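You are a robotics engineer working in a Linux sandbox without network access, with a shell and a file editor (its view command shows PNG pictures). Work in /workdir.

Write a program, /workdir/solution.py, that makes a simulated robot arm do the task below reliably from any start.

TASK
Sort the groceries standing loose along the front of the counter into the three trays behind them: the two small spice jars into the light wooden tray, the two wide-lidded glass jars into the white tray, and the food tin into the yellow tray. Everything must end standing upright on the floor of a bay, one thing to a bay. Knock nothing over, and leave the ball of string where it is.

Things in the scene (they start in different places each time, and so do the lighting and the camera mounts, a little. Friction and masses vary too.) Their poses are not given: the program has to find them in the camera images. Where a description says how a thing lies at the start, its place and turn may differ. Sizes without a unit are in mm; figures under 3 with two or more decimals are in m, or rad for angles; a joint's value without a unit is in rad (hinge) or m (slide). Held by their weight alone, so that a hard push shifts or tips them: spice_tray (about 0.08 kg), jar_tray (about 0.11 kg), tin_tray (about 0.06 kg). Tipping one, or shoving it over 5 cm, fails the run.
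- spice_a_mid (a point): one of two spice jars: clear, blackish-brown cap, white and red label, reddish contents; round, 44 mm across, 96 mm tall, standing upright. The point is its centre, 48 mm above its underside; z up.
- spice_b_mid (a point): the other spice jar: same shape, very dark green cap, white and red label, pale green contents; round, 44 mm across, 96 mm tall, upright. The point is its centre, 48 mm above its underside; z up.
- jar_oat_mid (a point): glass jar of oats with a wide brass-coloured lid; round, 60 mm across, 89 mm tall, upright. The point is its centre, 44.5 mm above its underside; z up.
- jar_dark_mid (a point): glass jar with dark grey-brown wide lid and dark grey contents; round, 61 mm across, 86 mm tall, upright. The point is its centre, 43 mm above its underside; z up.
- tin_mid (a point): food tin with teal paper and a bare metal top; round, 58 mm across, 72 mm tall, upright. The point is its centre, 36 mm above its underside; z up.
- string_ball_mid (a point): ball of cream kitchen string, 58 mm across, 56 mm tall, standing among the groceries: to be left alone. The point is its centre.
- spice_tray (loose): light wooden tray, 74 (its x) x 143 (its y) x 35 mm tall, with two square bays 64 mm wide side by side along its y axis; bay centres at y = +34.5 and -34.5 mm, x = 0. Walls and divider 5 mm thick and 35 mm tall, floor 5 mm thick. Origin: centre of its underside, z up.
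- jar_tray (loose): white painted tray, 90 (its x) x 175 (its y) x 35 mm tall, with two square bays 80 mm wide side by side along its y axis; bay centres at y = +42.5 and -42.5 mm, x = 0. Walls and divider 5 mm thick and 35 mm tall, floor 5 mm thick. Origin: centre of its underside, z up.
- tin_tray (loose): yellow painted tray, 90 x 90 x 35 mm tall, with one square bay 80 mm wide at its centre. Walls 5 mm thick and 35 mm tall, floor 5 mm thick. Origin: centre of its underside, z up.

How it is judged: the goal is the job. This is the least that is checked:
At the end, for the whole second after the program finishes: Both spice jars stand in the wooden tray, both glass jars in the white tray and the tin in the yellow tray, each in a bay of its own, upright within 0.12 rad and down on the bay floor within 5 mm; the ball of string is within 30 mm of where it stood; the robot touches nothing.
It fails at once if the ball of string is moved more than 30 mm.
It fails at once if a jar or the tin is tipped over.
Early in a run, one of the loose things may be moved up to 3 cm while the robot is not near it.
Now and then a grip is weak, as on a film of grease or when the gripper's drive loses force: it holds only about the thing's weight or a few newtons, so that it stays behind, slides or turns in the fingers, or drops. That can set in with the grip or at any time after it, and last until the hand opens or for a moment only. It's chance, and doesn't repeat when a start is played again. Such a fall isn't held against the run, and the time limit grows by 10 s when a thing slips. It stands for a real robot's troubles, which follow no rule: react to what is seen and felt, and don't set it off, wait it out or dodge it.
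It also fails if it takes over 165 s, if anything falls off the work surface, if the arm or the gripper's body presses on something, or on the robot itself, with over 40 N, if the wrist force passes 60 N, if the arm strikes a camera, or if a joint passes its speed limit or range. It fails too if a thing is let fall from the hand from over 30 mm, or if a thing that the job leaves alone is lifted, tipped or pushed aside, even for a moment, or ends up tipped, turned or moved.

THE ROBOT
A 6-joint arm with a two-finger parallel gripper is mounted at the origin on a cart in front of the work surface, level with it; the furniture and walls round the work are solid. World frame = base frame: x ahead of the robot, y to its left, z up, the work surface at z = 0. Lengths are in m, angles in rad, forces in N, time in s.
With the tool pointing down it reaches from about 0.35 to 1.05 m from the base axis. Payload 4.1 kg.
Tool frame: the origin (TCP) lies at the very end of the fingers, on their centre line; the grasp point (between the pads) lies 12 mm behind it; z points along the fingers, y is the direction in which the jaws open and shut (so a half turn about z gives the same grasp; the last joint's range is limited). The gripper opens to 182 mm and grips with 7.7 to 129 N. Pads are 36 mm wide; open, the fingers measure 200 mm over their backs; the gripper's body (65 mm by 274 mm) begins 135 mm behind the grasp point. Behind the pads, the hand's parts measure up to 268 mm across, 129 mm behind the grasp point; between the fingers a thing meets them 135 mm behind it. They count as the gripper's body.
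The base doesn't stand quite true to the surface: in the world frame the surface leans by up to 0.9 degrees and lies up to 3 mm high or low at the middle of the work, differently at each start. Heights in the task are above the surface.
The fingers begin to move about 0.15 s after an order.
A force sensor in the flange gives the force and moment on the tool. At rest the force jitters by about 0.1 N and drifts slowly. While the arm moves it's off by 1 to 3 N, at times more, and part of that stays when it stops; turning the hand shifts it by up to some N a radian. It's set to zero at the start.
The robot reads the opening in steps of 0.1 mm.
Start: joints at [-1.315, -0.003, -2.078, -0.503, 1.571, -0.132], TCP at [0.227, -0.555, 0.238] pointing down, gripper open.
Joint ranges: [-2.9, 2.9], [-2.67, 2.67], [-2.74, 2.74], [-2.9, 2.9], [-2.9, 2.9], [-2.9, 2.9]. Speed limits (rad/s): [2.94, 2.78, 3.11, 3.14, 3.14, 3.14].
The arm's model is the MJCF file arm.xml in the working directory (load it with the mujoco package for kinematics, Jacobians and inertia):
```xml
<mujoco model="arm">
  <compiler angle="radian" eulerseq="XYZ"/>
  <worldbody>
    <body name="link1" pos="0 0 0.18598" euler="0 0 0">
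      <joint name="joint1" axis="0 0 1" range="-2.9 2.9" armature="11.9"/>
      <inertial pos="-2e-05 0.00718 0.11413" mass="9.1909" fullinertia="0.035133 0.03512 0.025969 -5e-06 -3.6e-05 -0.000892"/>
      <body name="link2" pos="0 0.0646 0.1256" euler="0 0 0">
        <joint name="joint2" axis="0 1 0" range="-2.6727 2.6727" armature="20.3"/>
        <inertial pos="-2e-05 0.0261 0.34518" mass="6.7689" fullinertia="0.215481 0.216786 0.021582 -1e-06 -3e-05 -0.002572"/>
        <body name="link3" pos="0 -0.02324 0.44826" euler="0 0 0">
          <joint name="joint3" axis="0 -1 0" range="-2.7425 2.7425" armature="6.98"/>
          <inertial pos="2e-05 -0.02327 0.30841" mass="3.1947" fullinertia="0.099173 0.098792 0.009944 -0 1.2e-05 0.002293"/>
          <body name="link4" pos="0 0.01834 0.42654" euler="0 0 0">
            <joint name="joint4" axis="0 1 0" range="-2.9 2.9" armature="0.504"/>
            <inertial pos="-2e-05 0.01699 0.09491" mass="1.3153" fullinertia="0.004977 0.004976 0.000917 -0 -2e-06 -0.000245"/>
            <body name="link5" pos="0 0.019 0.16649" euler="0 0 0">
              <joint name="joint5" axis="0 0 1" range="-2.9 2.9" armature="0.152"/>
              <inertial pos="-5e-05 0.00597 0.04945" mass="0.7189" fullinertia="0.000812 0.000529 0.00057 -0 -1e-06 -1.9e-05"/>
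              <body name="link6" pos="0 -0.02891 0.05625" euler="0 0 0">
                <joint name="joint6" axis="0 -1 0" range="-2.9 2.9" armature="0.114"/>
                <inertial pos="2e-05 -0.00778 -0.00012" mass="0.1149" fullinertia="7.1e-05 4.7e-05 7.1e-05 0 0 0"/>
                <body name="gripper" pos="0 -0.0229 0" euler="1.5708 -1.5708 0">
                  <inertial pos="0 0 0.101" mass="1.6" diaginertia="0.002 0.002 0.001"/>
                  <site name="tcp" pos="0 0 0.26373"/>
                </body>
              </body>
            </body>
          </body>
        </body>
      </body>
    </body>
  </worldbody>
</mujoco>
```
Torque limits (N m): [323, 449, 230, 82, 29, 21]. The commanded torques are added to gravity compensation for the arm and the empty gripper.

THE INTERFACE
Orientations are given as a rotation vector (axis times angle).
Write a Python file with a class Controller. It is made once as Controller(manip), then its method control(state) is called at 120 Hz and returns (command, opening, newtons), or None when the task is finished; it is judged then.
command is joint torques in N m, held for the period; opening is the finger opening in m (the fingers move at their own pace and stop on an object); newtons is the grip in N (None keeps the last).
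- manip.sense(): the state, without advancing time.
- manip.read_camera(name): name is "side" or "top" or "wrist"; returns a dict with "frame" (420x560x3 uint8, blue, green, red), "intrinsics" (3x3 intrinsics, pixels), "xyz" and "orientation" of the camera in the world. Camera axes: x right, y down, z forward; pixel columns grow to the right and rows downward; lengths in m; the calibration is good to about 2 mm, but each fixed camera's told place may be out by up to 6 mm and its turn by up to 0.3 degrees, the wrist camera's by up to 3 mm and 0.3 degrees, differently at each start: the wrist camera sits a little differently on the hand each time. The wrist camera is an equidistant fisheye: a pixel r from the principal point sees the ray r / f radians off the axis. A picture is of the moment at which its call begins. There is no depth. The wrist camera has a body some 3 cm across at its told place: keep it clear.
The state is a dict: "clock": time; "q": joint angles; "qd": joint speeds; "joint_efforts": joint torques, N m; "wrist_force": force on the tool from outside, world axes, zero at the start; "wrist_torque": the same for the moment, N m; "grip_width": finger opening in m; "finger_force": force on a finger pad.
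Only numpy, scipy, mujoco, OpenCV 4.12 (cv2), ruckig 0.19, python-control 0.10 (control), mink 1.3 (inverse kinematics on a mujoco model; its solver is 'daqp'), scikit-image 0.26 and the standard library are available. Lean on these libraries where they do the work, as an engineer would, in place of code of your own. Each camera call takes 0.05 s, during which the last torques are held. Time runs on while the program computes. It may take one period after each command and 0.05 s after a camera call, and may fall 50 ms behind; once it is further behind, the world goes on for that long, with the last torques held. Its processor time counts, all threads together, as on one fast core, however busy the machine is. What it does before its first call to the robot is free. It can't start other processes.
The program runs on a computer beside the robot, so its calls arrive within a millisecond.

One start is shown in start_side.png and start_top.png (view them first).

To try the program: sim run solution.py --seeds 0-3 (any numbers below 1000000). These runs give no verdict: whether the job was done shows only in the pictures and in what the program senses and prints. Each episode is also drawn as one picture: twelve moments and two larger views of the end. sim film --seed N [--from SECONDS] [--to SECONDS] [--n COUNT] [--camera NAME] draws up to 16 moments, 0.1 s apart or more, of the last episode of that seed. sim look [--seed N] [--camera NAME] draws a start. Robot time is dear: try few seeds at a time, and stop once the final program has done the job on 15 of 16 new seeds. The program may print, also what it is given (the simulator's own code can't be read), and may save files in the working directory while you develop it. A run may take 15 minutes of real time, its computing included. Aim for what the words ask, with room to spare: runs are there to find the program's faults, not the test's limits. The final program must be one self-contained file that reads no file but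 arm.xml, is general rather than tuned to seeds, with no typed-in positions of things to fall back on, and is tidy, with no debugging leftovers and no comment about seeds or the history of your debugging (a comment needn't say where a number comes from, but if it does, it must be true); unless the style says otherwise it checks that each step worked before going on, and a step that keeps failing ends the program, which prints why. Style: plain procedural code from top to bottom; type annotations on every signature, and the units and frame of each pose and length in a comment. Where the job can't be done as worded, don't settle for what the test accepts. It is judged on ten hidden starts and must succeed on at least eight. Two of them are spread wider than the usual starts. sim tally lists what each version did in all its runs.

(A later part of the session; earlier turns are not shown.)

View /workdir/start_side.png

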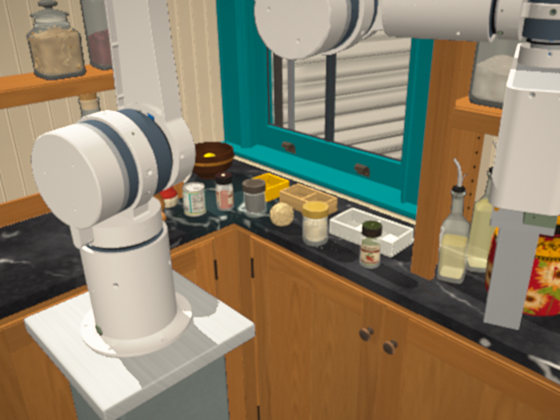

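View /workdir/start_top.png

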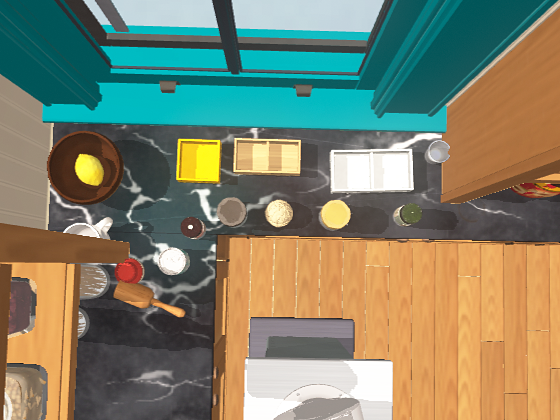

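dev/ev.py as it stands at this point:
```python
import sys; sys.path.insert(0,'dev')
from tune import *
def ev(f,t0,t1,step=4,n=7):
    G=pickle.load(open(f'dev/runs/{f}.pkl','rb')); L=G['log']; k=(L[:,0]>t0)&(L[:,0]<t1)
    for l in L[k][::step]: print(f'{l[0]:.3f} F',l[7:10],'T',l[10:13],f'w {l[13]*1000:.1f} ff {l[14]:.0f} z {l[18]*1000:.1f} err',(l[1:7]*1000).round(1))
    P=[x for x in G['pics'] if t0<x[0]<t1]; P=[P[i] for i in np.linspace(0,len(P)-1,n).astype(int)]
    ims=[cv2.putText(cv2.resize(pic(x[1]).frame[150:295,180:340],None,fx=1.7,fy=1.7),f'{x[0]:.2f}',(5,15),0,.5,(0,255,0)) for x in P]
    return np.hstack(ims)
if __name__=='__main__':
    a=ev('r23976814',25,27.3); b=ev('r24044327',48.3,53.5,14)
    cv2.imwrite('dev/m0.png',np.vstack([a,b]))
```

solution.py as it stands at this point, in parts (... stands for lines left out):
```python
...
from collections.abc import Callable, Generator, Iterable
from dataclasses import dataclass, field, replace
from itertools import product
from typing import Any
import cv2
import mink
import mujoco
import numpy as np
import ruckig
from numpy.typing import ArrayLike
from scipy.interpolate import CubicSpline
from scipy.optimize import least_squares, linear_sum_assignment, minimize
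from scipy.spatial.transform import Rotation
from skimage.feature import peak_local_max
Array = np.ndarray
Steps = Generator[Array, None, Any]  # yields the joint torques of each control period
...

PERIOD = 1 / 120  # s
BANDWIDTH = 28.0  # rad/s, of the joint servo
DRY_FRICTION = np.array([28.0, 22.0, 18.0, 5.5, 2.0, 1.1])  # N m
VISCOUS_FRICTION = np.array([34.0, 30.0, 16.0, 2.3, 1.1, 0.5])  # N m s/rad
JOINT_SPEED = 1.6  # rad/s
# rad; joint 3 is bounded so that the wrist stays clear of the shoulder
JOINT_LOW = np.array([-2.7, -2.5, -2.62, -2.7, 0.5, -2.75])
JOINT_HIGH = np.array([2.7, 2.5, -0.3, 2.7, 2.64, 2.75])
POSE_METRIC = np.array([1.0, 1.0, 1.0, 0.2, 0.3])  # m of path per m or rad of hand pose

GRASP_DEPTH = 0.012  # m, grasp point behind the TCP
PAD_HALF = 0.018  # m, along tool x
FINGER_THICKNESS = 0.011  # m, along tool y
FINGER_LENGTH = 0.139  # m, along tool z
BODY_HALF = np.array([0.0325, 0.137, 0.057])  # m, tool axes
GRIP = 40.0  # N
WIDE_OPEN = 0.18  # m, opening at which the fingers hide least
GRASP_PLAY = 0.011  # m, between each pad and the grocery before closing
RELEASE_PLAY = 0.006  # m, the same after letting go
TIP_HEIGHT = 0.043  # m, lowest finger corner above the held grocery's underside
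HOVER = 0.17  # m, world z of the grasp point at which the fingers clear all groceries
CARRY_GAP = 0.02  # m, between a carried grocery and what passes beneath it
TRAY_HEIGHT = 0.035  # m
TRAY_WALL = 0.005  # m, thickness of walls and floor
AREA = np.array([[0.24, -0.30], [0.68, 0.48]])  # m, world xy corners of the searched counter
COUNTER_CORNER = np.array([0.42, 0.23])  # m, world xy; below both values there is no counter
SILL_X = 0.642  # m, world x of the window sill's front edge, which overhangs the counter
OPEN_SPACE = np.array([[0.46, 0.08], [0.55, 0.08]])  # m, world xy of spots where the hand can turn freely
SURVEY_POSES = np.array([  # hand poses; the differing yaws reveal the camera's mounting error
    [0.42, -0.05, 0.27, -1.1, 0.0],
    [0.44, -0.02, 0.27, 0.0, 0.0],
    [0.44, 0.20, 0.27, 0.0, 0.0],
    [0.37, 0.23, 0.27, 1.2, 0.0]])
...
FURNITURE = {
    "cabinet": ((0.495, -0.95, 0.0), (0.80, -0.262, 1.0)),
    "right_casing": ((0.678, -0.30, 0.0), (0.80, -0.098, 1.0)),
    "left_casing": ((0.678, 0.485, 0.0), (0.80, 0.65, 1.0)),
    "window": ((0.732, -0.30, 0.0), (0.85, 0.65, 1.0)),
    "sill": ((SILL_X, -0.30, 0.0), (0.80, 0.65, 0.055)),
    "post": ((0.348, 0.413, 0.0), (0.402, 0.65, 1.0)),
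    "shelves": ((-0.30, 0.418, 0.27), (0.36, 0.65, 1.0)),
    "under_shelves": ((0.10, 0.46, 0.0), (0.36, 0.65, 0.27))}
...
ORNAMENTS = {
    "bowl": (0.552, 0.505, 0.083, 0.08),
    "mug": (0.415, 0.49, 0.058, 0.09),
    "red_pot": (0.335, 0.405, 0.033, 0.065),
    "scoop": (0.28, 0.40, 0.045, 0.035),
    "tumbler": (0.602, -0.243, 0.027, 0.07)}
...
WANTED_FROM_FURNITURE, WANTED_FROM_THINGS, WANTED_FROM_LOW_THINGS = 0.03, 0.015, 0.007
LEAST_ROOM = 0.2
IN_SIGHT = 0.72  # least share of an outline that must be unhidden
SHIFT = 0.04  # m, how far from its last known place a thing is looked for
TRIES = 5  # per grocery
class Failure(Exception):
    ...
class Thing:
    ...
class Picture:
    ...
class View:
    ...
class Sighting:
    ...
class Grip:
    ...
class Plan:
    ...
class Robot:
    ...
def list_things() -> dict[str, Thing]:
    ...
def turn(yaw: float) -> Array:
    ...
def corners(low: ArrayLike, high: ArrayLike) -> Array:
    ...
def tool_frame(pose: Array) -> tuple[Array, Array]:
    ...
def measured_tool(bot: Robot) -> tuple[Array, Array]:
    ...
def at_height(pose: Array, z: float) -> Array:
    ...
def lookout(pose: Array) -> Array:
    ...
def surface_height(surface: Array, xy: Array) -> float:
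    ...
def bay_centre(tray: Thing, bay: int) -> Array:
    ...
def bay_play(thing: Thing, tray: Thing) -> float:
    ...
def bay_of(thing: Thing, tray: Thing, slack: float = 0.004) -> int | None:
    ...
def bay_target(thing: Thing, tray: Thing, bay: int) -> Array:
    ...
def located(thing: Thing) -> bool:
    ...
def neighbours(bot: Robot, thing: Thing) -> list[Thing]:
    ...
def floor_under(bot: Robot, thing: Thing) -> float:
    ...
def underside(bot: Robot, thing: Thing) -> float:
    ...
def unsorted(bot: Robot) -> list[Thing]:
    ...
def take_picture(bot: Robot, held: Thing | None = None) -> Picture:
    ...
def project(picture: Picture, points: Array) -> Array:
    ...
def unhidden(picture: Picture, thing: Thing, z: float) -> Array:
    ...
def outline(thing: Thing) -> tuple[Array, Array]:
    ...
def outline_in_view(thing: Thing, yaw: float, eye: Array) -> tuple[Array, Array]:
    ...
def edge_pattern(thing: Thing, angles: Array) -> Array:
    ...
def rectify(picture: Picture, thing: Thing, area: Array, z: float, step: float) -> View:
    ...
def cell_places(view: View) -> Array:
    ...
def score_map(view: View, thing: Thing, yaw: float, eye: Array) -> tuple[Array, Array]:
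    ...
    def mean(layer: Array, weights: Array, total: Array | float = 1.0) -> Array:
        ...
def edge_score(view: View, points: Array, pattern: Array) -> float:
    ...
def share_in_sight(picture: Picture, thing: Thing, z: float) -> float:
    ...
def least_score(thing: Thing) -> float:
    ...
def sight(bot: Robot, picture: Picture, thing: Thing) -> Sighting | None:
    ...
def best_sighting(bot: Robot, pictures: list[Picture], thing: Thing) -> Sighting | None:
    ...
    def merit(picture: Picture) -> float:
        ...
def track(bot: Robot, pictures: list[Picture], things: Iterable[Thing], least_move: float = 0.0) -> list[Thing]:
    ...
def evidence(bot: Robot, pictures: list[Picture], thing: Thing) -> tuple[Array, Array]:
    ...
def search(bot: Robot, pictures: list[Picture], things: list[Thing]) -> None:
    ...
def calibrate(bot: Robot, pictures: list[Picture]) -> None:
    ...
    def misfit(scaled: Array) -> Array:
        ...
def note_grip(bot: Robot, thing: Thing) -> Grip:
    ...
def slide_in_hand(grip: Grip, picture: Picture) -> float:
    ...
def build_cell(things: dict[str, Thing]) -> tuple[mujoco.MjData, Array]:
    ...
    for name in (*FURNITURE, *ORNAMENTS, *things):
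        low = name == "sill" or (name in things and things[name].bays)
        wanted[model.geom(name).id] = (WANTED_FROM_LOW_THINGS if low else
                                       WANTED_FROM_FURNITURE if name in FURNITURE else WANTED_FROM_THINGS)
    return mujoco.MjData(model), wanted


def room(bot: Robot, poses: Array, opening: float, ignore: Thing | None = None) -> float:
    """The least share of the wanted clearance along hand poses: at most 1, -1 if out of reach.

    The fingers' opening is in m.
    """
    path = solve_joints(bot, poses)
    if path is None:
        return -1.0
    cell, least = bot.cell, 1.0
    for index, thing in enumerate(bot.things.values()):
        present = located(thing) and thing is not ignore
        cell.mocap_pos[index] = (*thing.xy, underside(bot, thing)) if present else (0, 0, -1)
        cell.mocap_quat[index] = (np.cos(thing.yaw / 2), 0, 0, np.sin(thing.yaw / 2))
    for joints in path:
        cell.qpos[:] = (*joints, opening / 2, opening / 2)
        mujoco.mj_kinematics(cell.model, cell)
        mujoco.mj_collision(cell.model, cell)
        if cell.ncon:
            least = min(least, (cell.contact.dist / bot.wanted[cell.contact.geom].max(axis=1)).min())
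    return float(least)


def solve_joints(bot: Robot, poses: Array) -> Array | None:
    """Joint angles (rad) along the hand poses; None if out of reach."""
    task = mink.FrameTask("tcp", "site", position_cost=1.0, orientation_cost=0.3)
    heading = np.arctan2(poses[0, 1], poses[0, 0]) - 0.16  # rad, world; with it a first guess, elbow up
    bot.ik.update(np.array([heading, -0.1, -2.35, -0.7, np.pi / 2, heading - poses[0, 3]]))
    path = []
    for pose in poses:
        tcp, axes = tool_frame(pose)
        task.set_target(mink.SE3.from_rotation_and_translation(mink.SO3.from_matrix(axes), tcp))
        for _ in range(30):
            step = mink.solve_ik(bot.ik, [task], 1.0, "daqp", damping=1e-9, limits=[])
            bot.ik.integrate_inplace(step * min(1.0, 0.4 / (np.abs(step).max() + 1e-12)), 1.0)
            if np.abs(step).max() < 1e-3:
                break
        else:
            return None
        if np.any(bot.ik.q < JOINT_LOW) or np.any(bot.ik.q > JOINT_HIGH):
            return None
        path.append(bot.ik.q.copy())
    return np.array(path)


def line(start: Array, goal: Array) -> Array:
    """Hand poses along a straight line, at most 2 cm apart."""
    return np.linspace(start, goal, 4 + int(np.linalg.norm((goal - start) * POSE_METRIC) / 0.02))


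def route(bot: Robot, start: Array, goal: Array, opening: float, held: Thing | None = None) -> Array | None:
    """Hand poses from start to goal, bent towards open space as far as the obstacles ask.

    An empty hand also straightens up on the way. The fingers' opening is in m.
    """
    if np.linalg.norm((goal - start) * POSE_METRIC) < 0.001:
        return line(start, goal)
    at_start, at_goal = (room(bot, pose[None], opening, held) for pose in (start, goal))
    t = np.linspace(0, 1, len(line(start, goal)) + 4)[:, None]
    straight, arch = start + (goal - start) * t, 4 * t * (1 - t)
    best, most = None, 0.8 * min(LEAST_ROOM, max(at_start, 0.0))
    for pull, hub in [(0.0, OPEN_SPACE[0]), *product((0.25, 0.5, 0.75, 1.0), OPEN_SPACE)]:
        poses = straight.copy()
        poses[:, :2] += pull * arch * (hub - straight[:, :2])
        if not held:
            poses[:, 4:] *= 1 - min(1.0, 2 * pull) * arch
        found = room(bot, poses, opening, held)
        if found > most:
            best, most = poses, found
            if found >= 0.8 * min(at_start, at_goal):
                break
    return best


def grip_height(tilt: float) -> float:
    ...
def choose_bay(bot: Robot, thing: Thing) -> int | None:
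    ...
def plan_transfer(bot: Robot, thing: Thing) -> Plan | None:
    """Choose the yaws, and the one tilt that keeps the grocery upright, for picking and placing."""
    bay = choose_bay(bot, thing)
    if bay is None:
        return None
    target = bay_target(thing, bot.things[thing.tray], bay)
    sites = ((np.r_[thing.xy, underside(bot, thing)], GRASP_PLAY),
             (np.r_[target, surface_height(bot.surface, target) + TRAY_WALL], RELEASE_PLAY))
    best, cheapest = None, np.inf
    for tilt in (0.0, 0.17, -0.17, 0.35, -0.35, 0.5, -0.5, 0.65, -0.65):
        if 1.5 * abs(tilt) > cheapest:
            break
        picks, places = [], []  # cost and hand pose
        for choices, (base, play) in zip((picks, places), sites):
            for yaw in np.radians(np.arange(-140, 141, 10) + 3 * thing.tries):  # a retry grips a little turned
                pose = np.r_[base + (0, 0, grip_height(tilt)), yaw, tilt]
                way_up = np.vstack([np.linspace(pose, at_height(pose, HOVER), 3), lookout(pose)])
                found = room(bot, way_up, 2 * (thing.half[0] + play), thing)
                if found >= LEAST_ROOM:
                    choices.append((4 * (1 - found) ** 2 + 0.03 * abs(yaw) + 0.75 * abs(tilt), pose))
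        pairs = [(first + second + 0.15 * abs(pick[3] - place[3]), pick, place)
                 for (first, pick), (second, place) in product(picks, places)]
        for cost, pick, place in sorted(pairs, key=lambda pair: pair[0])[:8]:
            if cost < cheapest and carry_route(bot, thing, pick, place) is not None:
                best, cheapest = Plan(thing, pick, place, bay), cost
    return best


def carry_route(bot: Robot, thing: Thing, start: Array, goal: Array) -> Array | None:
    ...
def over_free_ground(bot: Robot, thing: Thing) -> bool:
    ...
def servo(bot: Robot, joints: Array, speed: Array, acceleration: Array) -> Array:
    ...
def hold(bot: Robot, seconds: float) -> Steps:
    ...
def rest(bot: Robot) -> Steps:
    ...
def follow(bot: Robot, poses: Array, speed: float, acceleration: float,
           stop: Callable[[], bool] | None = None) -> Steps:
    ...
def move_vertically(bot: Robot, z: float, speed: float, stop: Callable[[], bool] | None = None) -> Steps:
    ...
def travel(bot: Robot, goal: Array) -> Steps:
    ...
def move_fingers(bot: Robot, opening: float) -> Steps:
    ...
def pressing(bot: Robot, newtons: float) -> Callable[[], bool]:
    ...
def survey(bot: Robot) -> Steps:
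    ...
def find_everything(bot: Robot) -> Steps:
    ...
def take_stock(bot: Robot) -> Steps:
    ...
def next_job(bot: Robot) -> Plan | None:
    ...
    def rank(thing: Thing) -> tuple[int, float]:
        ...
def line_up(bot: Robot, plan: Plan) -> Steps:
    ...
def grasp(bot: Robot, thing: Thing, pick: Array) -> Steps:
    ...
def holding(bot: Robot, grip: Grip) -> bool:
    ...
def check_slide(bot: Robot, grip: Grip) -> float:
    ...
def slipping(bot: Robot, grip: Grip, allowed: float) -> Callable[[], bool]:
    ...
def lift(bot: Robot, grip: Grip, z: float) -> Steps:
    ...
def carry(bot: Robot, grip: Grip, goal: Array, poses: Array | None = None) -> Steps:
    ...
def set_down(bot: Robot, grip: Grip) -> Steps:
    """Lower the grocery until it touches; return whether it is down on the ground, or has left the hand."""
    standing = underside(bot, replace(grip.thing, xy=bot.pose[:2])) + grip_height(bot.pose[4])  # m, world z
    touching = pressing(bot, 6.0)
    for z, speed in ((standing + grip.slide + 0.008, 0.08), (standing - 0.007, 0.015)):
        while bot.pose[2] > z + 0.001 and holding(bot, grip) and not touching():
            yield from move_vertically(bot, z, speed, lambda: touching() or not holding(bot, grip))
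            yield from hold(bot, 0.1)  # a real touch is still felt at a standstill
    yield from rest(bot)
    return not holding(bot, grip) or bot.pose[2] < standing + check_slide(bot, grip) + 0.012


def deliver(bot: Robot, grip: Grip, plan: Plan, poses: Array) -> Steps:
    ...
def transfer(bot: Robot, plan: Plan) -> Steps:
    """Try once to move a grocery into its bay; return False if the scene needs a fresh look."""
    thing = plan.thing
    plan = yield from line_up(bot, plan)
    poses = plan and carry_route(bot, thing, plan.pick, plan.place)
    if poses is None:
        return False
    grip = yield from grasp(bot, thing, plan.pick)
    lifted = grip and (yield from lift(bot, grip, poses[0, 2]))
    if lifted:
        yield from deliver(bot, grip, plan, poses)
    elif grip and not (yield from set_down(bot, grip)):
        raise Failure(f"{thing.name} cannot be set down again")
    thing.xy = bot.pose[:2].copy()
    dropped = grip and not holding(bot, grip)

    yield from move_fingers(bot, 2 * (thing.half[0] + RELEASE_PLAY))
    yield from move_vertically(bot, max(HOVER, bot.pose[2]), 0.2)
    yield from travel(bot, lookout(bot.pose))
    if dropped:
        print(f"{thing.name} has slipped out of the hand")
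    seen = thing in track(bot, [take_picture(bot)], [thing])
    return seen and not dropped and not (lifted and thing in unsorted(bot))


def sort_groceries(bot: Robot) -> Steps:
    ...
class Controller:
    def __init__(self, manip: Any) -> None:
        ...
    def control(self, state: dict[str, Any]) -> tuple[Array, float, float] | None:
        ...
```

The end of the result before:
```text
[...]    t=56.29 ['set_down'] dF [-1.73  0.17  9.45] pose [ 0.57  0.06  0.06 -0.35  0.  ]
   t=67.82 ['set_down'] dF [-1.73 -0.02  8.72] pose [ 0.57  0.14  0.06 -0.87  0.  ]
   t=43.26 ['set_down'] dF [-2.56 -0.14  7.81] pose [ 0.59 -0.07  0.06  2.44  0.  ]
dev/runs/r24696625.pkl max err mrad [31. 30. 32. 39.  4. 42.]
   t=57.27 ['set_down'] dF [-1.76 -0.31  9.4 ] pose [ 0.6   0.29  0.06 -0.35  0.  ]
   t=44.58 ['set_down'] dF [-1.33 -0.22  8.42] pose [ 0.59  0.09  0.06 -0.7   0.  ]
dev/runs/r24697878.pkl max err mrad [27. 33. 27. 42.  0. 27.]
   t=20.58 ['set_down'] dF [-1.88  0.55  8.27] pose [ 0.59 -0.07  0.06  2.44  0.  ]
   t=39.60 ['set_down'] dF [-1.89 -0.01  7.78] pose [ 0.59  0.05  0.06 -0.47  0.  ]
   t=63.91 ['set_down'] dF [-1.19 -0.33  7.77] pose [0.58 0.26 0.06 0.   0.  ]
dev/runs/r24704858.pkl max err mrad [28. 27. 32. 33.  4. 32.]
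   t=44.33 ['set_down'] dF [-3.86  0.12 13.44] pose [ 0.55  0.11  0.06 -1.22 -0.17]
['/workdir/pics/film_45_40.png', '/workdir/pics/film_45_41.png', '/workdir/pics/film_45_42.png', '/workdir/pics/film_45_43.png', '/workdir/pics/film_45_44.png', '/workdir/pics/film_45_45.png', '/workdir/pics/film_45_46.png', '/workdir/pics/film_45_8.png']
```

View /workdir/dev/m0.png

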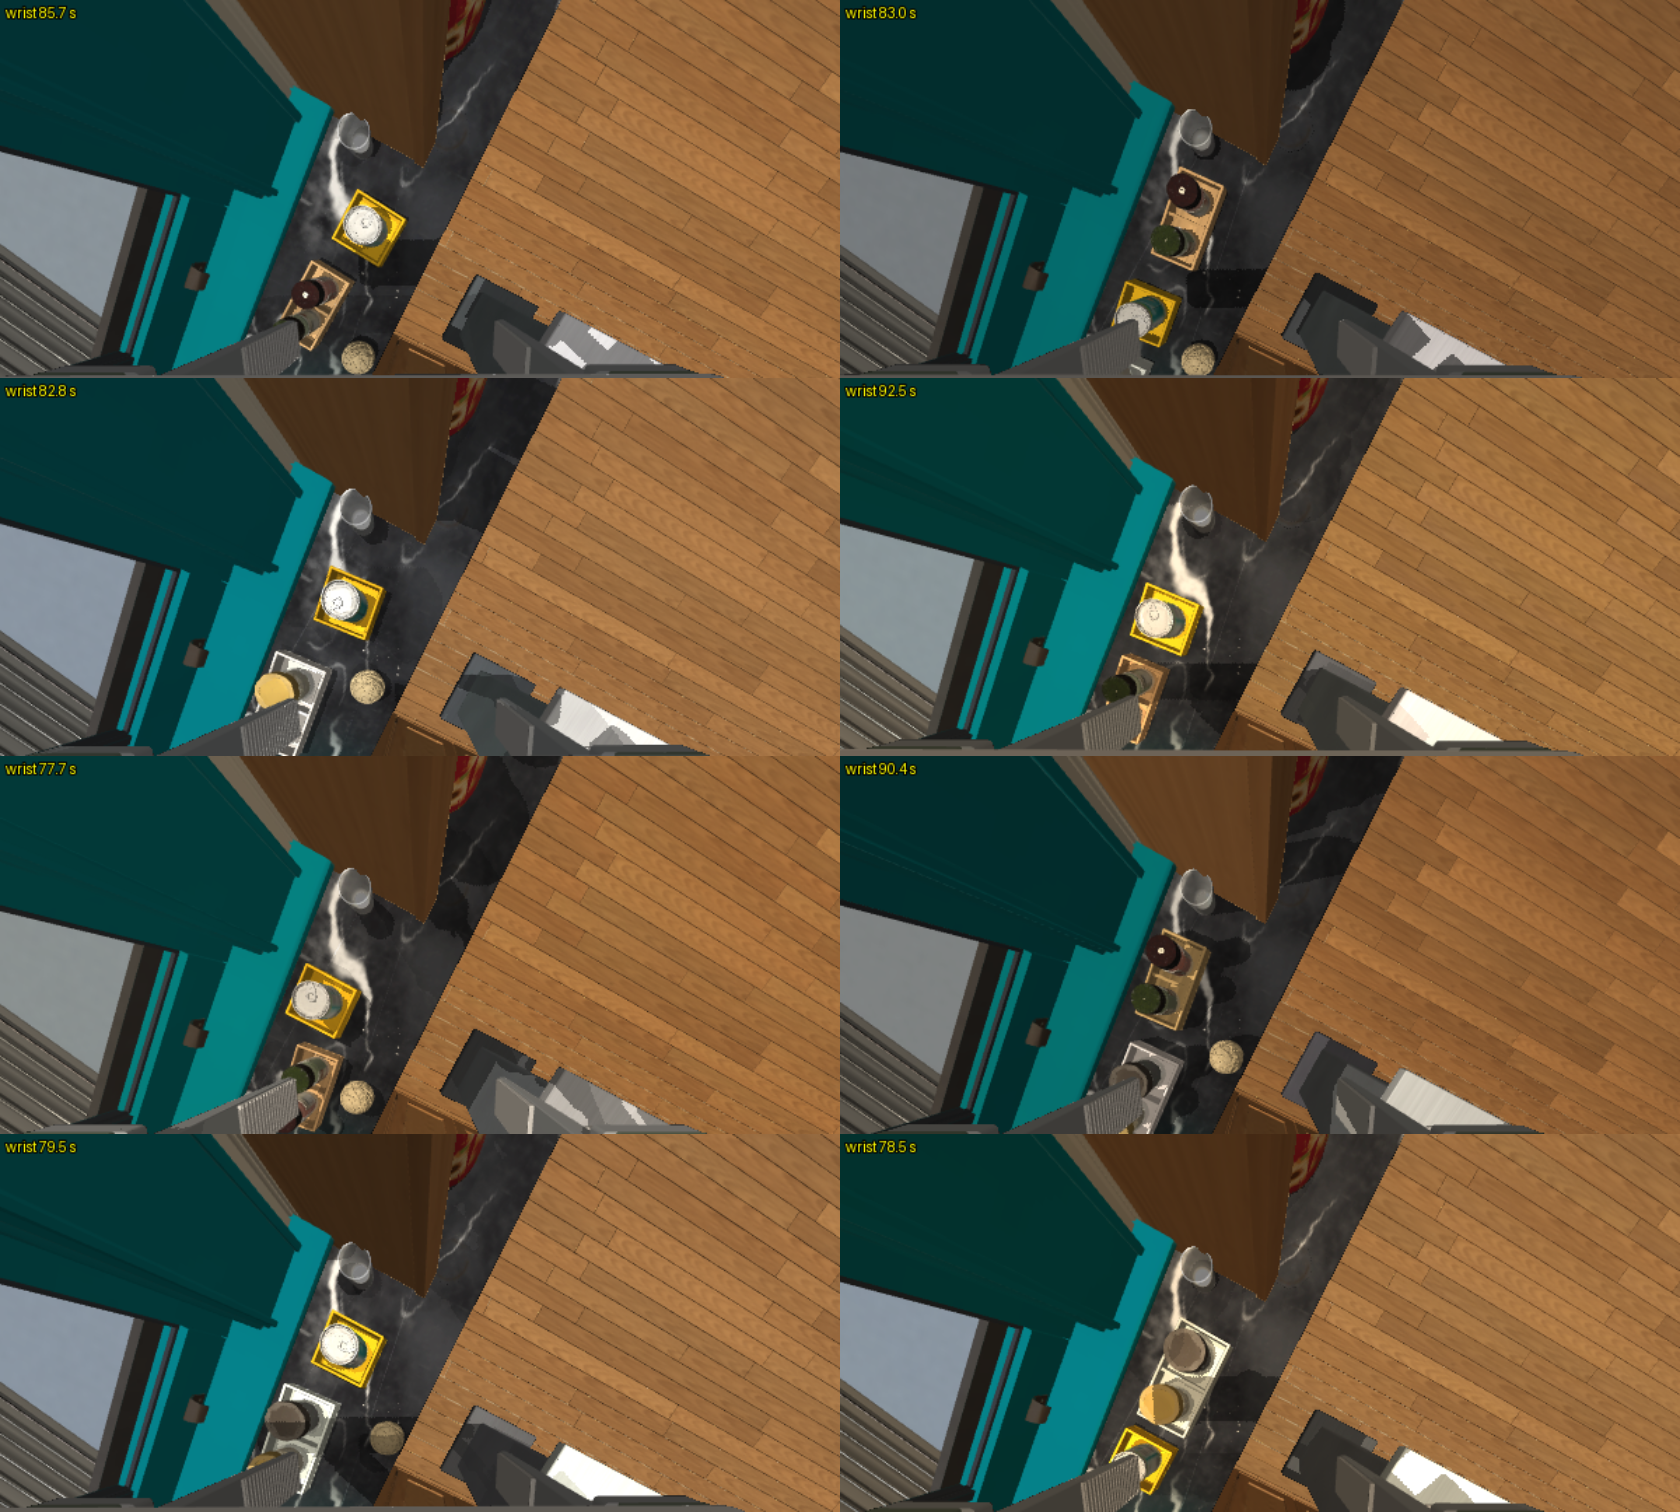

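```bash
cd /workdir; cat > dev/e2.py <<'E'
import sys; sys.path.insert(0,'dev')
from ev import *
G=pickle.load(open('dev/runs/r24697878.pkl','rb')); L=G['log']
for t in np.arange(0,90,3):
    k=(L[:,0]>=t)&(L[:,0]<t+3); i=np.flatnonzero(k)[np.linalg.norm(L[k,7:10],axis=1).argmax()] if k.any() else 0; print(round(float(L[i,0]),1),L[i,7:10],end=' | ')
print(); a=ev('r24697878',27.6,29.4,5)
print(); G=pickle.load(open('dev/runs/r24534324.pkl','rb')); print([(e[0],round(e[1],1),round(e[2],1)) for e in G['ev'][:8]])
E
python dev/e2.py
```

```text
1.5 [-2.56 -2.32 -2.16] | 5.6 [-6.06 -1.36 -1.09] | 6.1 [-4.48 -1.59 -1.15] | 11.0 [-3.02 -5.9   1.15] | 14.0 [-2.65 -4.19  1.61] | 17.4 [-2.98 -4.86 -4.44] | 20.6 [-5.56 -2.76 11.83] | 21.0 [-3.93 -3.44  8.91] | 24.2 [-5.1   0.98  1.65] | 28.5 [-5.36  1.76 20.49] | 32.3 [-3.29  0.18  0.58] | 35.9 [-3.49 -2.04 -1.9 ] | 36.1 [-3.93 -1.4  -2.32] | 39.4 [-7.91  1.47 14.74] | 42.3 [-3.87 -0.37 -0.52] | 47.9 [-3.75 -0.03 -2.48] | 48.2 [-1.75  2.51  0.11] | 51.1 [-6.27  0.53 13.02] | 54.1 [-5.84  1.03  0.38] | 58.5 [-3.8   0.96 -5.27] | 60.4 [-3.61 -0.84 -4.94] | 63.7 [-6.55 -1.08  9.85] | 66.7 [-6.39 -0.12  0.74] | 70.9 [-5.77 -2.09 -1.25] | 72.2 [-3.94 -1.35  2.33] | 76.8 [-1.45  1.15 -4.05] | 78.9 [-3.03 -0.53 -4.03] | 81.8 [-5.57 -1.14 10.33] | 85.5 [-4.83 -4.02  0.04] | 87.3 [-5.86  0.04 -2.02] | 
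27.608 F [-2.23  0.27  0.58] T [-0.02 -0.04  0.02] w 42.8 ff 40 z 56.7 err [ 0.1 -0.2  0.1  0.3 -0.   1.3]
27.650 F [-1.92  0.31  0.58] T [-0.03 -0.02 -0.01] w 42.7 ff 40 z 56.7 err [ 0.1 -0.2  0.1  0.3 -0.   1.3]
27.692 F [-2.04  0.48  0.65] T [-0.04 -0.04  0.01] w 42.7 ff 40 z 56.7 err [ 0.1 -0.2  0.1  0.3  0.   1.3]
27.733 F [-2.12  0.23  0.56] T [-0.04 -0.02  0.  ] w 42.7 ff 40 z 56.7 err [ 0.1 -0.2  0.1  0.3  0.   1.3]
27.775 F [-1.81  0.31  0.75] T [-0.   -0.03  0.04] w 42.7 ff 40 z 56.7 err [ 0.1 -0.2  0.1  0.3  0.   1.3]
27.817 F [-2.12  0.57  0.63] T [-0.05 -0.03  0.01] w 42.7 ff 40 z 56.7 err [ 0.1 -0.2  0.1  0.3  0.   1.3]
27.858 F [-2.06  0.55  0.65] T [-0.01 -0.04  0.02] w 42.7 ff 40 z 56.7 err [ 0.1 -0.2  0.1  0.3  0.   1.3]
27.900 F [-2.15  0.3   0.43] T [-0.03 -0.05  0.02] w 42.7 ff 40 z 56.7 err [ 0.1 -0.2  0.1  0.3  0.   1.3]
27.942 F [-2.15  0.24  0.68] T [-0.02 -0.05  0.02] w 42.7 ff 40 z 56.7 err [ 0.1 -0.2  0.1  0.3  0.   1.3]
27.983 F [-2.23  0.43  0.52] T [-0.03 -0.04 -0.  ] w 42.7 ff 40 z 56.7 err [ 0.1 -0.2  0.1  0.3  0.   1.3]
28.075 F [-2.3   0.46  0.61] T [-0.03 -0.04  0.03] w 43.2 ff 11 z 56.7 err [ 0.1 -0.2  0.1  0.2  0.   1.3]
28.117 F [-3.68 -0.18  7.62] T [-0.14  0.5   0.05] w 41.9 ff 40 z 56.7 err [ 0.1 -0.2  0.1  0.2 -0.1  1.3]
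28.158 F [-2.47 -0.3   7.58] T [-0.25  0.23  0.04] w 41.9 ff 40 z 56.7 err [ 0.1 -0.2  0.2  0.2 -0.1  1.3]
28.200 F [-2.62 -0.31  7.67] T [-0.23  0.23  0.04] w 41.9 ff 40 z 56.7 err [ 0.1 -0.2  0.2  0.2 -0.1  1.3]
28.292 F [-2.72 -0.33  8.04] T [-0.22  0.25  0.04] w 41.9 ff 40 z 56.7 err [ 0.1 -0.3  0.2  0.3 -0.1  1.3]
28.333 F [-6.63  1.82 16.46] T [0.38 1.63 0.05] w 41.9 ff 40 z 56.3 err [ 0.1 -0.3  0.3 -0.5 -0.1  1.3]
28.375 F [-4.52  0.84 11.27] T [0.21 1.01 0.  ] w 41.9 ff 40 z 56.3 err [ 0.1 -0.2  0.3 -1.  -0.   1.3]
28.417 F [-4.57  1.09 11.51] T [ 0.21  0.98 -0.  ] w 41.9 ff 40 z 56.3 err [ 0.1 -0.2  0.3 -1.  -0.   1.3]
28.458 F [-4.59  1.03 11.35] T [0.18 0.98 0.02] w 41.9 ff 40 z 56.3 err [ 0.1 -0.2  0.3 -1.  -0.   1.3]
28.500 F [-4.98  1.11 11.97] T [0.18 1.03 0.01] w 41.9 ff 40 z 56.3 err [ 0.1 -0.3  0.3 -0.9 -0.   1.3]
28.542 F [-5.85  1.87 17.5 ] T [ 0.34  1.4  -0.01] w 41.9 ff 40 z 56.2 err [ 0.2 -0.3  0.4 -1.  -0.1  1.3]
28.583 F [-5.64  1.77 18.02] T [0.38 1.43 0.  ] w 41.9 ff 40 z 56.2 err [ 0.1 -0.3  0.4 -1.  -0.   1.3]
28.625 F [-5.62  1.75 17.88] T [ 0.39  1.42 -0.  ] w 41.9 ff 40 z 56.2 err [ 0.1 -0.3  0.4 -1.  -0.   1.3]
28.667 F [-5.73  1.59 17.95] T [ 0.37  1.4  -0.  ] w 41.9 ff 40 z 56.2 err [ 0.1 -0.3  0.4 -1.  -0.   1.3]
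28.708 F [-5.78  1.69 17.82] T [ 0.37  1.4  -0.01] w 41.9 ff 40 z 56.2 err [ 0.1 -0.3  0.4 -1.  -0.   1.3]
28.750 F [-5.72  1.56 17.84] T [ 0.38  1.43 -0.01] w 41.9 ff 40 z 56.2 err [ 0.1 -0.3  0.4 -1.  -0.   1.3]
28.842 F [-5.88  1.75 17.96] T [ 0.37  1.41 -0.  ] w 41.9 ff 40 z 56.2 err [ 0.1 -0.3  0.4 -1.  -0.   1.3]
28.883 F [-5.57  1.77 17.93] T [ 0.38  1.42 -0.01] w 41.9 ff 40 z 56.2 err [ 0.1 -0.3  0.4 -1.  -0.   1.3]
28.925 F [-5.71  1.57 17.73] T [ 0.38  1.42 -0.01] w 41.9 ff 40 z 56.2 err [ 0.1 -0.3  0.4 -1.  -0.   1.3]
28.967 F [-2.34  0.86 12.77] T [0.14 0.21 0.02] w 42.0 ff 18 z 56.2 err [ 0.1 -0.3  0.4 -1.   0.   1.3]
29.008 F [-3.2   0.99 -1.29] T [0.06 0.1  0.02] w 43.4 ff 0 z 56.2 err [ 0.1 -0.1  0.2 -0.8  0.   1.3]
29.050 F [-2.6   1.15 -0.87] T [0.02 0.04 0.01] w 45.8 ff 0 z 56.2 err [ 0.1 -0.1  0.3 -0.8  0.   1.3]
29.092 F [-2.17  0.42  0.14] T [ 0.   -0.01  0.04] w 48.4 ff 0 z 56.2 err [ 0.1 -0.2  0.3 -0.9 -0.   1.3]
29.133 F [-2.03  0.18  0.62] T [-0.   -0.05  0.01] w 51.2 ff 0 z 56.2 err [ 0.2 -0.2  0.3 -0.9  0.   1.3]
29.175 F [-1.61  0.19  0.55] T [-0.02 -0.06  0.03] w 53.8 ff 0 z 56.2 err [ 0.1 -0.2  0.3 -0.9  0.   1.3]
29.217 F [-1.88  0.33  0.34] T [ 0.   -0.04  0.02] w 55.1 ff 0 z 56.2 err [ 0.1 -0.2  0.3 -0.9  0.   1.3]
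29.258 F [-1.91  0.39  0.47] T [-0.03 -0.03  0.01] w 55.7 ff 0 z 56.2 err [ 0.1 -0.2  0.3 -0.9 -0.   1.3]
29.300 F [-2.05  0.27  0.32] T [-0.01 -0.03  0.01] w 55.8 ff 0 z 56.2 err [ 0.1 -0.1  0.3 -0.9  0.   1.3]
29.342 F [-1.97 -0.14 -0.84] T [ 0.03 -0.02  0.05] w 55.9 ff 0 z 56.5 err [ 0.1  0.3  0.2 -0.1  0.   1.3]
29.383 F [-2.    0.17 -1.26] T [-0.01 -0.04  0.02] w 55.9 ff 0 z 57.4 err [ 0.1  0.6 -0.2  0.8 -0.   1.3]

[('line_up', 6.4, 13.1), ('grasp', 13.1, 16.0), ('lift', 16.0, 17.8), ('carry', 17.8, 20.1), ('set_down', 20.1, 25.1), ('transfer', 6.4, 26.7), ('line_up', 26.7, 27.9), ('grasp', 27.9, 30.8)]
```

```bash
cd /workdir; python - <<'E'
s=open('solution.py').read()
a='''    elif grip and not (yield from set_down(bot, grip)):'''
assert a in s
s=s.replace(a,'''    elif grip and bot.pose[2] > plan.pick[2] + 0.002 and not (yield from set_down(bot, grip)):''')
open('solution.py','w').write(s)
E
cat > dev/hook4.py <<'E'
_F={'n':0,'t':None}
_dl=deliver
def deliver(bot,grip,plan,poses):
    _F['n']+=1; n=_F['n']
    if n==2: _F['t']=(bot.state['clock']+.6,.075,grip.thing); print('INJECT slide')
    if n==4: _F['t']=(bot.state['clock']+.5,.5,grip.thing); print('INJECT drop')
    if n==1:
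        print('INJECT wrong tray'); t=bot.things[grip.thing.tray]; t.xy=t.xy+(-.022,0); plan.place[:2]=bay_target(grip.thing,t,plan.bay); _F['blind']=1
        poses=carry_route(bot,grip.thing,bot.pose,plan.place)
    r=yield from _dl(bot,grip,plan,poses); _F['blind']=0; return r
_tr2=track
def track(b,p,th,*a): return [] if a and _F.get('blind') else _tr2(b,p,th,*a)
_B2=Controller
class Controller(_B2):
    def control(s,st):
        r=super().control(st)
        if r and _F['t']:
            t,d,th=_F['t']
            if t<st['clock']<t+d: r=(r[0],2*th.half[0]+.001,r[2])
        return r
E
mv dev/runs/* dev/old/; cat solution.py dev/hook.py dev/hook4.py > dev/logged.py; sim run dev/logged.py --seeds 50-53
```

```text
seed 50: ran (23.13 s, 4.56 s of it while the program computed)
  peaks (forces smoothed over 0.04 s; joint_speed as a share of its limit): {'wrist_N': 12.99, 'joint_speed': 0.51}
  printed:
    [  6.42] surface [ -1.187 -11.585   6.827] mount [-0.731  1.166 -0.294  0.205  1.68  -0.876] None
    [ 13.74] line_up spice_a [ 0.459 -0.181  0.059 -1.571  0.5  ] -> [ 0.598 -0.129  0.063 -0.524  0.5  ] room (1.0, 1.0)
    [ 18.17] INJECT wrong tray
    [ 20.62] set_down False dz 27.5 slides [] minforce 40
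    [ 20.62] spice_a does not go into its bay and is taken back
    [ 20.99] spice_a has slipped on the way
    [ 20.99] carry [0, 0, 0, 0, 0, 0, 0, 0, 0, 0, 0, 0, 0, 0, 0, 0]
    [ 21.78] set_down False dz 29.6 slides [] minforce 40
    [ 21.78] stopped: spice_a cannot be set down anywhere
    [ 21.78] /workdir/dev/runs/r24821308.pkl
seed 51: ran (112.97 s, 10.02 s of it while the program computed)
  peaks (forces smoothed over 0.04 s; joint_speed as a share of its limit): {'wrist_N': 15.67, 'joint_speed': 0.51}
  printed:
    [  6.42] surface [-2.18   7.518 -4.789] mount [ 1.071  2.462 -0.518 -1.115  1.548  1.566] None
    [ 13.62] line_up jar_dark [ 0.452 -0.015  0.059 -1.571  0.35 ] -> [ 0.59  -0.147  0.065 -0.873  0.35 ] room (1.0, 0.79)
    [ 18.19] INJECT wrong tray
    [ 20.39] set_down False dz 28.1 slides [] minforce 40
    [ 20.39] jar_dark does not go into its bay and is taken back
    [ 24.43] set_down True dz -0.3 slides [] minforce 40
    [ 26.47] transfer False
    [ 32.55]   moved? jar_tray [22.8  1.1] 1.41
    [ 32.55] take_stock {'spice_a': [-132.3, -492.6], 'spice_b': [-221.7, -25.7], 'jar_oat': [-135.9, 237.1], 'jar_dark': [-135.0, 46.5], 'tin': [-103.9, -11.9]}
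    [ 36.13] line_up jar_dark [ 0.453 -0.015  0.059 -1.518  0.35 ] -> [ 0.59  -0.146  0.065 -0.82   0.35 ] room (1.0, 0.85)
    [ 40.72] INJECT slide
    [ 41.96] jar_dark has slipped on the way
    [ 44.54] set_down True dz 18.9 slides [14, 12, 12, 12, 10, 10, 10, 12] minforce 0
    [ 48.38] line_up jar_oat [ 0.451  0.177  0.055 -0.873  0.17 ] -> [ 0.586 -0.062  0.062 -0.873  0.17 ] room (1.0, 0.92)
    [ 56.95] set_down True dz 0.3 slides [] minforce 40
    [ 60.08] line_up tin [0.49  0.08  0.053 0.    0.   ] -> [0.593 0.093 0.059 0.    0.   ] room (1.0, 1.0)
    [ 64.46] INJECT drop
    [ 65.97] set_down True dz 49.8 slides [38] minforce 0
    [ 67.49] tin has slipped out of the hand
    [ 67.54]   moved? tin [-2.8  7.3] 1.92
    [ 67.54] transfer False
    [ 74.16]   moved? jar_dark [-4.7  6.8] 1.64
    [ 74.16] take_stock {'spice_a': [-133.3, -492.3], 'spice_b': [-222.2, -25.7], 'jar_oat': [0.3, 0.8], 'jar_dark': [-7.9, 8.7], 'tin': [-7.2, 8.0]}
    [ 77.70] line_up spice_a [ 0.457 -0.206  0.054  2.094  0.   ] -> [0.59  0.287 0.058 2.443 0.   ] room (0.91, 0.97)
    [ 87.22] set_down True dz -2.0 slides [] minforce 40
    [ 92.33] line_up spice_b [ 0.368  0.261  0.054 -0.873 -0.17 ] -> [ 0.594  0.357  0.06  -2.094 -0.17 ] room (1.0, 0.47)
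    [101.79] set_down True dz -0.8 slides [] minforce 40
    [111.10] take_stock {'spice_a': [-2.3, -0.7], 'spice_b': [-1.5, -0.4], 'jar_oat': [0.2, 0.8], 'jar_dark': [-7.0, 7.0], 'tin': [-7.3, 6.2]}
    [111.10] all groceries stand in their bays
    [111.10] /workdir/dev/runs/r24965913.pkl
seed 52: ran (23.52 s, 4.33 s of it while the program computed)
  peaks (forces smoothed over 0.04 s; joint_speed as a share of its limit): {'wrist_N': 16.63, 'joint_speed': 0.51}
  printed:
    [  6.42] surface [-2.098 -8.333  2.033] mount [ 0.441 -0.752 -1.067  1.721  1.045  3.617] None
    [ 13.38] line_up jar_dark [ 0.449 -0.12   0.055 -1.571  0.17 ] -> [ 0.558 -0.131  0.06  -0.873  0.17 ] room (1.0, 1.0)
    [ 17.42] INJECT wrong tray
    [ 19.45] set_down False dz 28.0 slides [] minforce 40
    [ 19.45] jar_dark does not go into its bay and is taken back
    [ 22.18] stopped: the arm cannot reach along its path
    [ 22.18] /workdir/dev/runs/r24823322.pkl
seed 53: ran (21.89 s, 4.59 s of it while the program computed)
  peaks (forces smoothed over 0.04 s; joint_speed as a share of its limit): {'wrist_N': 23.59, 'joint_speed': 0.51}
  printed:
    [  6.42] surface [-0.23  -9.951 -3.203] mount [ 1.226  1.856  0.208 -0.388  1.191  2.266] None
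    [ 12.65] line_up jar_oat [ 0.448  0.084  0.055 -0.873  0.   ] -> [ 0.568 -0.109  0.059 -0.873  0.   ] room (1.0, 0.99)
    [ 17.19] INJECT wrong tray
    [ 19.62] set_down False dz 27.7 slides [] minforce 40
    [ 19.62] jar_oat does not go into its bay and is taken back
    [ 19.98] jar_oat has slipped on the way
    [ 19.98] carry [0, 0, 0, 0, 0, 0, 0, 0, 0, 0, 0, 0, 0, 2, 2]
    [ 20.54] set_down False dz 29.7 slides [] minforce 40
    [ 20.54] stopped: jar_oat cannot be set down anywhere
    [ 20.54] /workdir/dev/runs/r24810687.pkl
seed 50 drawn, picture: /workdir/pics/film_49_50.png
seed 51 drawn, picture: /workdir/pics/film_49_51.png
seed 52 drawn, picture: /workdir/pics/film_49_52.png
seed 53 drawn, picture: /workdir/pics/film_49_53.png
4 run
```

```bash
cd /workdir; python - <<'E'
s=open('solution.py').read()
def rep(a,b):
    global s
    assert a in s,a
    s=s.replace(a,b)
rep("[-2.7, -2.5, -2.62, -2.7, 0.5, -2.75]","[-2.75, -2.5, -2.66, -2.75, 0.45, -2.8]")
rep("JOINT_HIGH = np.array([2.7, 2.5, -0.3, 2.7, 2.64, 2.75])\n","JOINT_HIGH = np.array([2.75, 2.5, -0.3, 2.75, 2.69, 2.8])\nJOINT_RESERVE = 0.05  # rad, left by a plan for later corrections\n")
rep('''def solve_joints(bot: Robot, poses: Array) -> Array | None:
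    """Joint angles (rad) along the hand poses; None if out of reach."""''','''def solve_joints(bot: Robot, poses: Array, reserve: float = 0.0) -> Array | None:
    """Joint angles (rad) along the hand poses; None if they come within reserve (rad) of a bound."""''')
rep("np.any(bot.ik.q < JOINT_LOW) or np.any(bot.ik.q > JOINT_HIGH)","np.any(bot.ik.q < JOINT_LOW + reserve) or np.any(bot.ik.q > JOINT_HIGH - reserve)")
rep('''ignore: Thing | None = None) -> float:''','''ignore: Thing | None = None,
         reserve: float = 0.0) -> float:''')
rep('''    The fingers' opening is in m.
    """
    path = solve_joints(bot, poses)''','''    The fingers' opening is in m, the reserve from the joints' bounds in rad.
    """
    path = solve_joints(bot, poses, reserve)''')
rep("room(bot, way_up, 2 * (thing.half[0] + play), thing)","room(bot, way_up, 2 * (thing.half[0] + play), thing, JOINT_RESERVE)")
rep("found = room(bot, poses, opening, held)","found = room(bot, poses, opening, held, JOINT_RESERVE / 2)")
rep('''    return not holding(bot, grip) or bot.pose[2] < standing + check_slide(bot, grip) + 0.012
''','''    if not holding(bot, grip) or bot.pose[2] < standing + check_slide(bot, grip) + 0.012:
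        return True
    yield from move_vertically(bot, bot.pose[2] + 0.005, 0.01)
    yield from rest(bot)
    return False
''')
rep('has slipped on the way','has slipped or met something on the way')
open('solution.py','w').write(s)
E
mv dev/runs/* dev/old/; cat solution.py dev/hook.py dev/hook4.py > dev/logged.py; sim run dev/logged.py --seeds 50,52,53,54 | grep -v line_up; OMP_NUM_THREADS=1 python dev/plan.py | grep NO
```

```text
seed 50: ran (135.53 s, 11.21 s of it while the program computed)
  peaks (forces smoothed over 0.04 s; joint_speed as a share of its limit): {'wrist_N': 13.0, 'joint_speed': 0.51}
  printed:
    [  6.42] surface [ -1.187 -11.585   6.827] mount [-0.731  1.166 -0.294  0.205  1.68  -0.876] None
    [ 18.05] INJECT wrong tray
    [ 21.25] set_down False dz 32.5 slides [] minforce 40
    [ 21.25] spice_a does not go into its bay and is taken back
    [ 25.34] set_down True dz -0.1 slides [] minforce 40
    [ 27.48] transfer False
    [ 33.69]   moved? spice_tray [22.8 -0.7] 1.72
    [ 33.69] take_stock {'spice_a': [-140.8, -52.3], 'spice_b': [-118.6, 453.6], 'jar_oat': [-117.4, 20.2], 'jar_dark': [-176.4, 149.8], 'tin': [-127.7, -155.7]}
    [ 42.14] INJECT slide
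    [ 43.38] spice_a has slipped or met something on the way
    [ 44.76] TRAY UNSEEN
    [ 46.92] set_down True dz 20.8 slides [22, 24, 24, 24, 24, 24, 24, 24, 24] minforce 0
    [ 61.77] set_down True dz -0.3 slides [] minforce 40
    [ 69.23] INJECT drop
    [ 70.33] jar_oat has slipped or met something on the way
    [ 70.33] carry [0, 0, 0, 0, 0, 0, 0, 0, 0, 0, 42, 30]
    [ 70.78] set_down True dz 46.3 slides [42, 30] minforce 0
    [ 72.33] jar_oat has slipped out of the hand
    [ 72.38] transfer False
    [ 78.81]   moved? jar_oat [3.9 3.6] 1.38
    [ 78.81] take_stock {'spice_a': [1.1, 1.7], 'spice_b': [1.8, -0.7], 'jar_oat': [-1.5, -34.5], 'jar_dark': [-177.5, 149.5], 'tin': [-129.5, -155.2]}
    [ 81.52] jar_oat is not where it was
    [ 81.52] transfer False
    [ 87.94] take_stock {'spice_a': [1.1, 1.3], 'spice_b': [1.3, -0.8], 'jar_oat': [-0.8, -34.5], 'jar_dark': [-176.6, 149.5], 'tin': [-128.0, -155.9]}
    [ 99.20] set_down True dz -0.2 slides [] minforce 40
    [109.97] set_down True dz 0.1 slides [] minforce 40
    [116.16] the fingers did not close firmly on jar_oat
    [120.96] the fingers did not close firmly on jar_oat
    [122.44]   moved? jar_oat [-4.2  5.1] 1.44
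    [125.71] the fingers did not close firmly on jar_oat
    [127.17] transfer False
    [133.31]   moved? jar_tray [-5.6  0.9] 1.55
    [133.31]   moved? jar_dark [-6.4  4.7] 1.71
    [133.31] jar_oat is not to be seen standing anywhere
    [133.31] take_stock {'spice_a': [0.8, 1.4], 'spice_b': [1.8, -0.6], 'jar_oat': [nan, nan], 'jar_dark': [-3.5, 2.2], 'tin': [0.8, 0.2]}
    [133.31] stopped: jar_oat must have fallen over, and cannot be stood up again
    [133.31] /workdir/dev/runs/r25327954.pkl
seed 52: ran (99.4 s, 9.79 s of it while the program computed)
  peaks (forces smoothed over 0.04 s; joint_speed as a share of its limit): {'wrist_N': 19.98, 'joint_speed': 0.51}
  printed:
    [  6.42] surface [-2.098 -8.333  2.033] mount [ 0.441 -0.752 -1.067  1.721  1.045  3.617] None
    [ 17.48] INJECT wrong tray
    [ 20.27] set_down False dz 35.7 slides [4, 4, 4] minforce 29
    [ 20.27] jar_dark does not go into its bay and is taken back
    [ 24.03] set_down True dz 2.9 slides [4, 4, 4, 6, 4, 4, 4] minforce 29
    [ 25.68] transfer False
    [ 31.77]   moved? jar_tray [21.4 -0.3] 1.67
    [ 31.77] take_stock {'spice_a': [-242.3, 155.2], 'spice_b': [-124.4, -96.5], 'jar_oat': [-116.3, 237.2], 'jar_dark': [-107.5, 11.9], 'tin': [-67.9, -100.0]}
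    [ 39.26] INJECT slide
    [ 40.47] jar_dark has slipped or met something on the way
    [ 41.55] TRAY UNSEEN
    [ 43.29] set_down True dz 21.1 slides [20, 18, 18, 20, 20, 20, 18, 20] minforce 0
    [ 55.02] set_down True dz -0.2 slides [] minforce 40
    [ 62.69] INJECT drop
    [ 64.36] set_down True dz 71.8 slides [] minforce 0
    [ 65.78] spice_b has slipped out of the hand
    [ 65.83]   moved? spice_b [42.1  8.8] 1.09
    [ 65.83] transfer False
    [ 72.31]   moved? spice_b [-5.1  4.6] 1.14
    [ 72.31]   moved? jar_dark [-1.1  6.2] 1.62
    [ 72.31] take_stock {'spice_a': [-240.8, 155.4], 'spice_b': [39.7, 12.5], 'jar_oat': [-1.9, 1.1], 'jar_dark': [-2.8, 5.5], 'tin': [-68.2, -99.3]}
    [ 84.59] set_down True dz 0.4 slides [] minforce 40
    [ 95.64] set_down True dz 0.1 slides [] minforce 40
    [ 97.25] stopped: there is no clear way to move spice_b
    [ 97.25] /workdir/dev/runs/r25251679.pkl
seed 53: ran (108.81 s, 9.68 s of it while the program computed)
  peaks (forces smoothed over 0.04 s; joint_speed as a share of its limit): {'wrist_N': 23.52, 'joint_speed': 0.51}
  printed:
    [  6.42] surface [-0.23  -9.951 -3.203] mount [ 1.226  1.856  0.208 -0.388  1.191  2.266] None
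    [ 17.32] INJECT wrong tray
    [ 20.50] set_down False dz 32.7 slides [] minforce 40
    [ 20.50] jar_oat does not go into its bay and is taken back
    [ 25.02] set_down True dz -0.4 slides [] minforce 40
    [ 26.64] transfer False
    [ 32.71]   moved? jar_tray [20.6 -0.4] 1.35
    [ 32.71] take_stock {'spice_a': [-94.0, -45.2], 'spice_b': [-104.0, 67.8], 'jar_oat': [-115.5, 108.0], 'jar_dark': [-180.4, 336.8], 'tin': [-135.9, -285.1]}
    [ 39.91] INJECT slide
    [ 41.14] jar_oat has slipped or met something on the way
    [ 44.90] set_down True dz 42.3 slides [28, 48, 48, 48, 48, 48, 48, 48] minforce 0
    [ 58.04] set_down True dz -0.1 slides [] minforce 40
    [ 65.57] INJECT drop
    [ 66.81] tin has slipped or met something on the way
    [ 67.03] tin has slipped or met something on the way
    [ 67.03] carry [0, 0, 0, 0, 0, 0, 0, 0, 0, 0, 0, 28, 10, 48]
    [ 68.12] tin has slipped out of the hand
    [ 68.17] transfer False
    [ 74.41]   moved? jar_dark [6.6 4.4] 1.54
    [ 74.41] tin is not to be seen standing anywhere
    [ 74.41] take_stock {'spice_a': [-92.6, -45.1], 'spice_b': [-103.4, 68.0], 'jar_oat': [-0.8, -0.5], 'jar_dark': [4.2, 3.4], 'tin': [nan, nan]}
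    [ 85.52] set_down True dz -0.4 slides [] minforce 40
    [ 97.67] set_down True dz -0.3 slides [] minforce 40
    [106.51] tin is not to be seen standing anywhere
    [106.51] take_stock {'spice_a': [-3.1, -2.2], 'spice_b': [-1.7, -0.3], 'jar_oat': [-1.5, -0.3], 'jar_dark': [7.2, 1.4], 'tin': [nan, nan]}
    [106.51] stopped: tin must have fallen over, and cannot be stood up again
    [106.51] /workdir/dev/runs/r25221427.pkl
seed 54: ran (116.31 s, 10.29 s of it while the program computed)
  peaks (forces smoothed over 0.04 s; joint_speed as a share of its limit): {'wrist_N': 16.01, 'joint_speed': 0.51}
  printed:
    [  6.42] surface [-2.329  6.675  6.467] mount [ 1.151  1.808 -0.623 -1.757  0.934  0.494] None
    [ 17.88] INJECT wrong tray
    [ 21.66] set_down False dz 30.5 slides [] minforce 40
    [ 21.66] tin does not go into its bay and is taken back
    [ 26.81] set_down True dz -0.4 slides [] minforce 40
    [ 28.83] transfer False
    [ 35.01]   moved? tin_tray [22.2 -1.9] 1.41
    [ 35.01] take_stock {'spice_a': [-199.1, 188.7], 'spice_b': [-130.5, 121.2], 'jar_oat': [-88.7, -403.0], 'jar_dark': [-103.2, -298.8], 'tin': [-140.8, 213.0]}
    [ 42.97] INJECT slide
    [ 44.21] tin has slipped or met something on the way
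    [ 44.21] carry [0, 0, 0, 0, 0, 0, 0, 0, 0, 0, 0, 24, 8]
    [ 45.38] tin has slipped out of the hand
    [ 45.42] transfer False
    [ 51.48]   moved? tin_tray [  2.8 -15.5] 1.43
    [ 51.48] tin is not to be seen standing anywhere
    [ 51.48] take_stock {'spice_a': [-199.3, 188.6], 'spice_b': [-130.7, 121.0], 'jar_oat': [-88.7, -402.7], 'jar_dark': [-103.2, -298.5], 'tin': [nan, nan]}
    [ 63.27] set_down True dz -2.1 slides [] minforce 40
    [ 71.34] INJECT drop
    [ 72.58] spice_a has slipped or met something on the way
    [ 72.80] spice_a has slipped or met something on the way
    [ 72.80] carry [0, 0, 0, 0, 0, 0, 0, 0, 0, 0, 0, 38, 52, 54]
    [ 73.83] spice_a has slipped out of the hand
    [ 73.88] transfer False
    [ 80.77] spice_a is not to be seen standing anywhere
    [ 80.77] tin is not to be seen standing anywhere
    [ 80.77] take_stock {'spice_a': [nan, nan], 'spice_b': [-1.4, 1.7], 'jar_oat': [-88.5, -403.0], 'jar_dark': [-102.8, -298.9], 'tin': [nan, nan]}
    [ 89.77] TRAY UNSEEN
    [ 92.59] set_down True dz -1.2 slides [] minforce 40
    [106.12] set_down True dz -1.4 slides [] minforce 40
    [114.08]   moved? jar_oat [-5.  -4.1] 1.49
    [114.08] spice_a is not to be seen standing anywhere
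    [114.08] tin is not to be seen standing anywhere
    [114.08] take_stock {'spice_a': [nan, nan], 'spice_b': [-1.2, 1.8], 'jar_oat': [-3.7, -3.3], 'jar_dark': [-1.4, -0.8], 'tin': [nan, nan]}
    [114.08] stopped: spice_a, tin must have fallen over, and cannot be stood up again
    [114.08] /workdir/dev/runs/r25331666.pkl
seed 50 drawn, picture: /workdir/pics/film_53_50.png
seed 52 drawn, picture: /workdir/pics/film_53_52.png
seed 53 drawn, picture: /workdir/pics/film_53_53.png
seed 54 drawn, picture: /workdir/pics/film_53_54.png
4 run
8 t=0.9 NOPLAN [('jar_dark', array([ 0.45, -0.17]), array([ 0.61, -0.11]))]
15 t=0.8 NOPLAN [('spice_b', array([ 0.45, -0.18]), array([ 0.6 , -0.11]))]
216 t=0.5 NOROUTE [ 0.56 -0.15  0.17  2.27 -0.17] [ 0.38  0.35  0.06 -0.52 -0.35]
225 t=0.8 NOPLAN [('jar_oat', array([ 0.46, -0.1 ]), array([ 0.61, -0.12]))]
```

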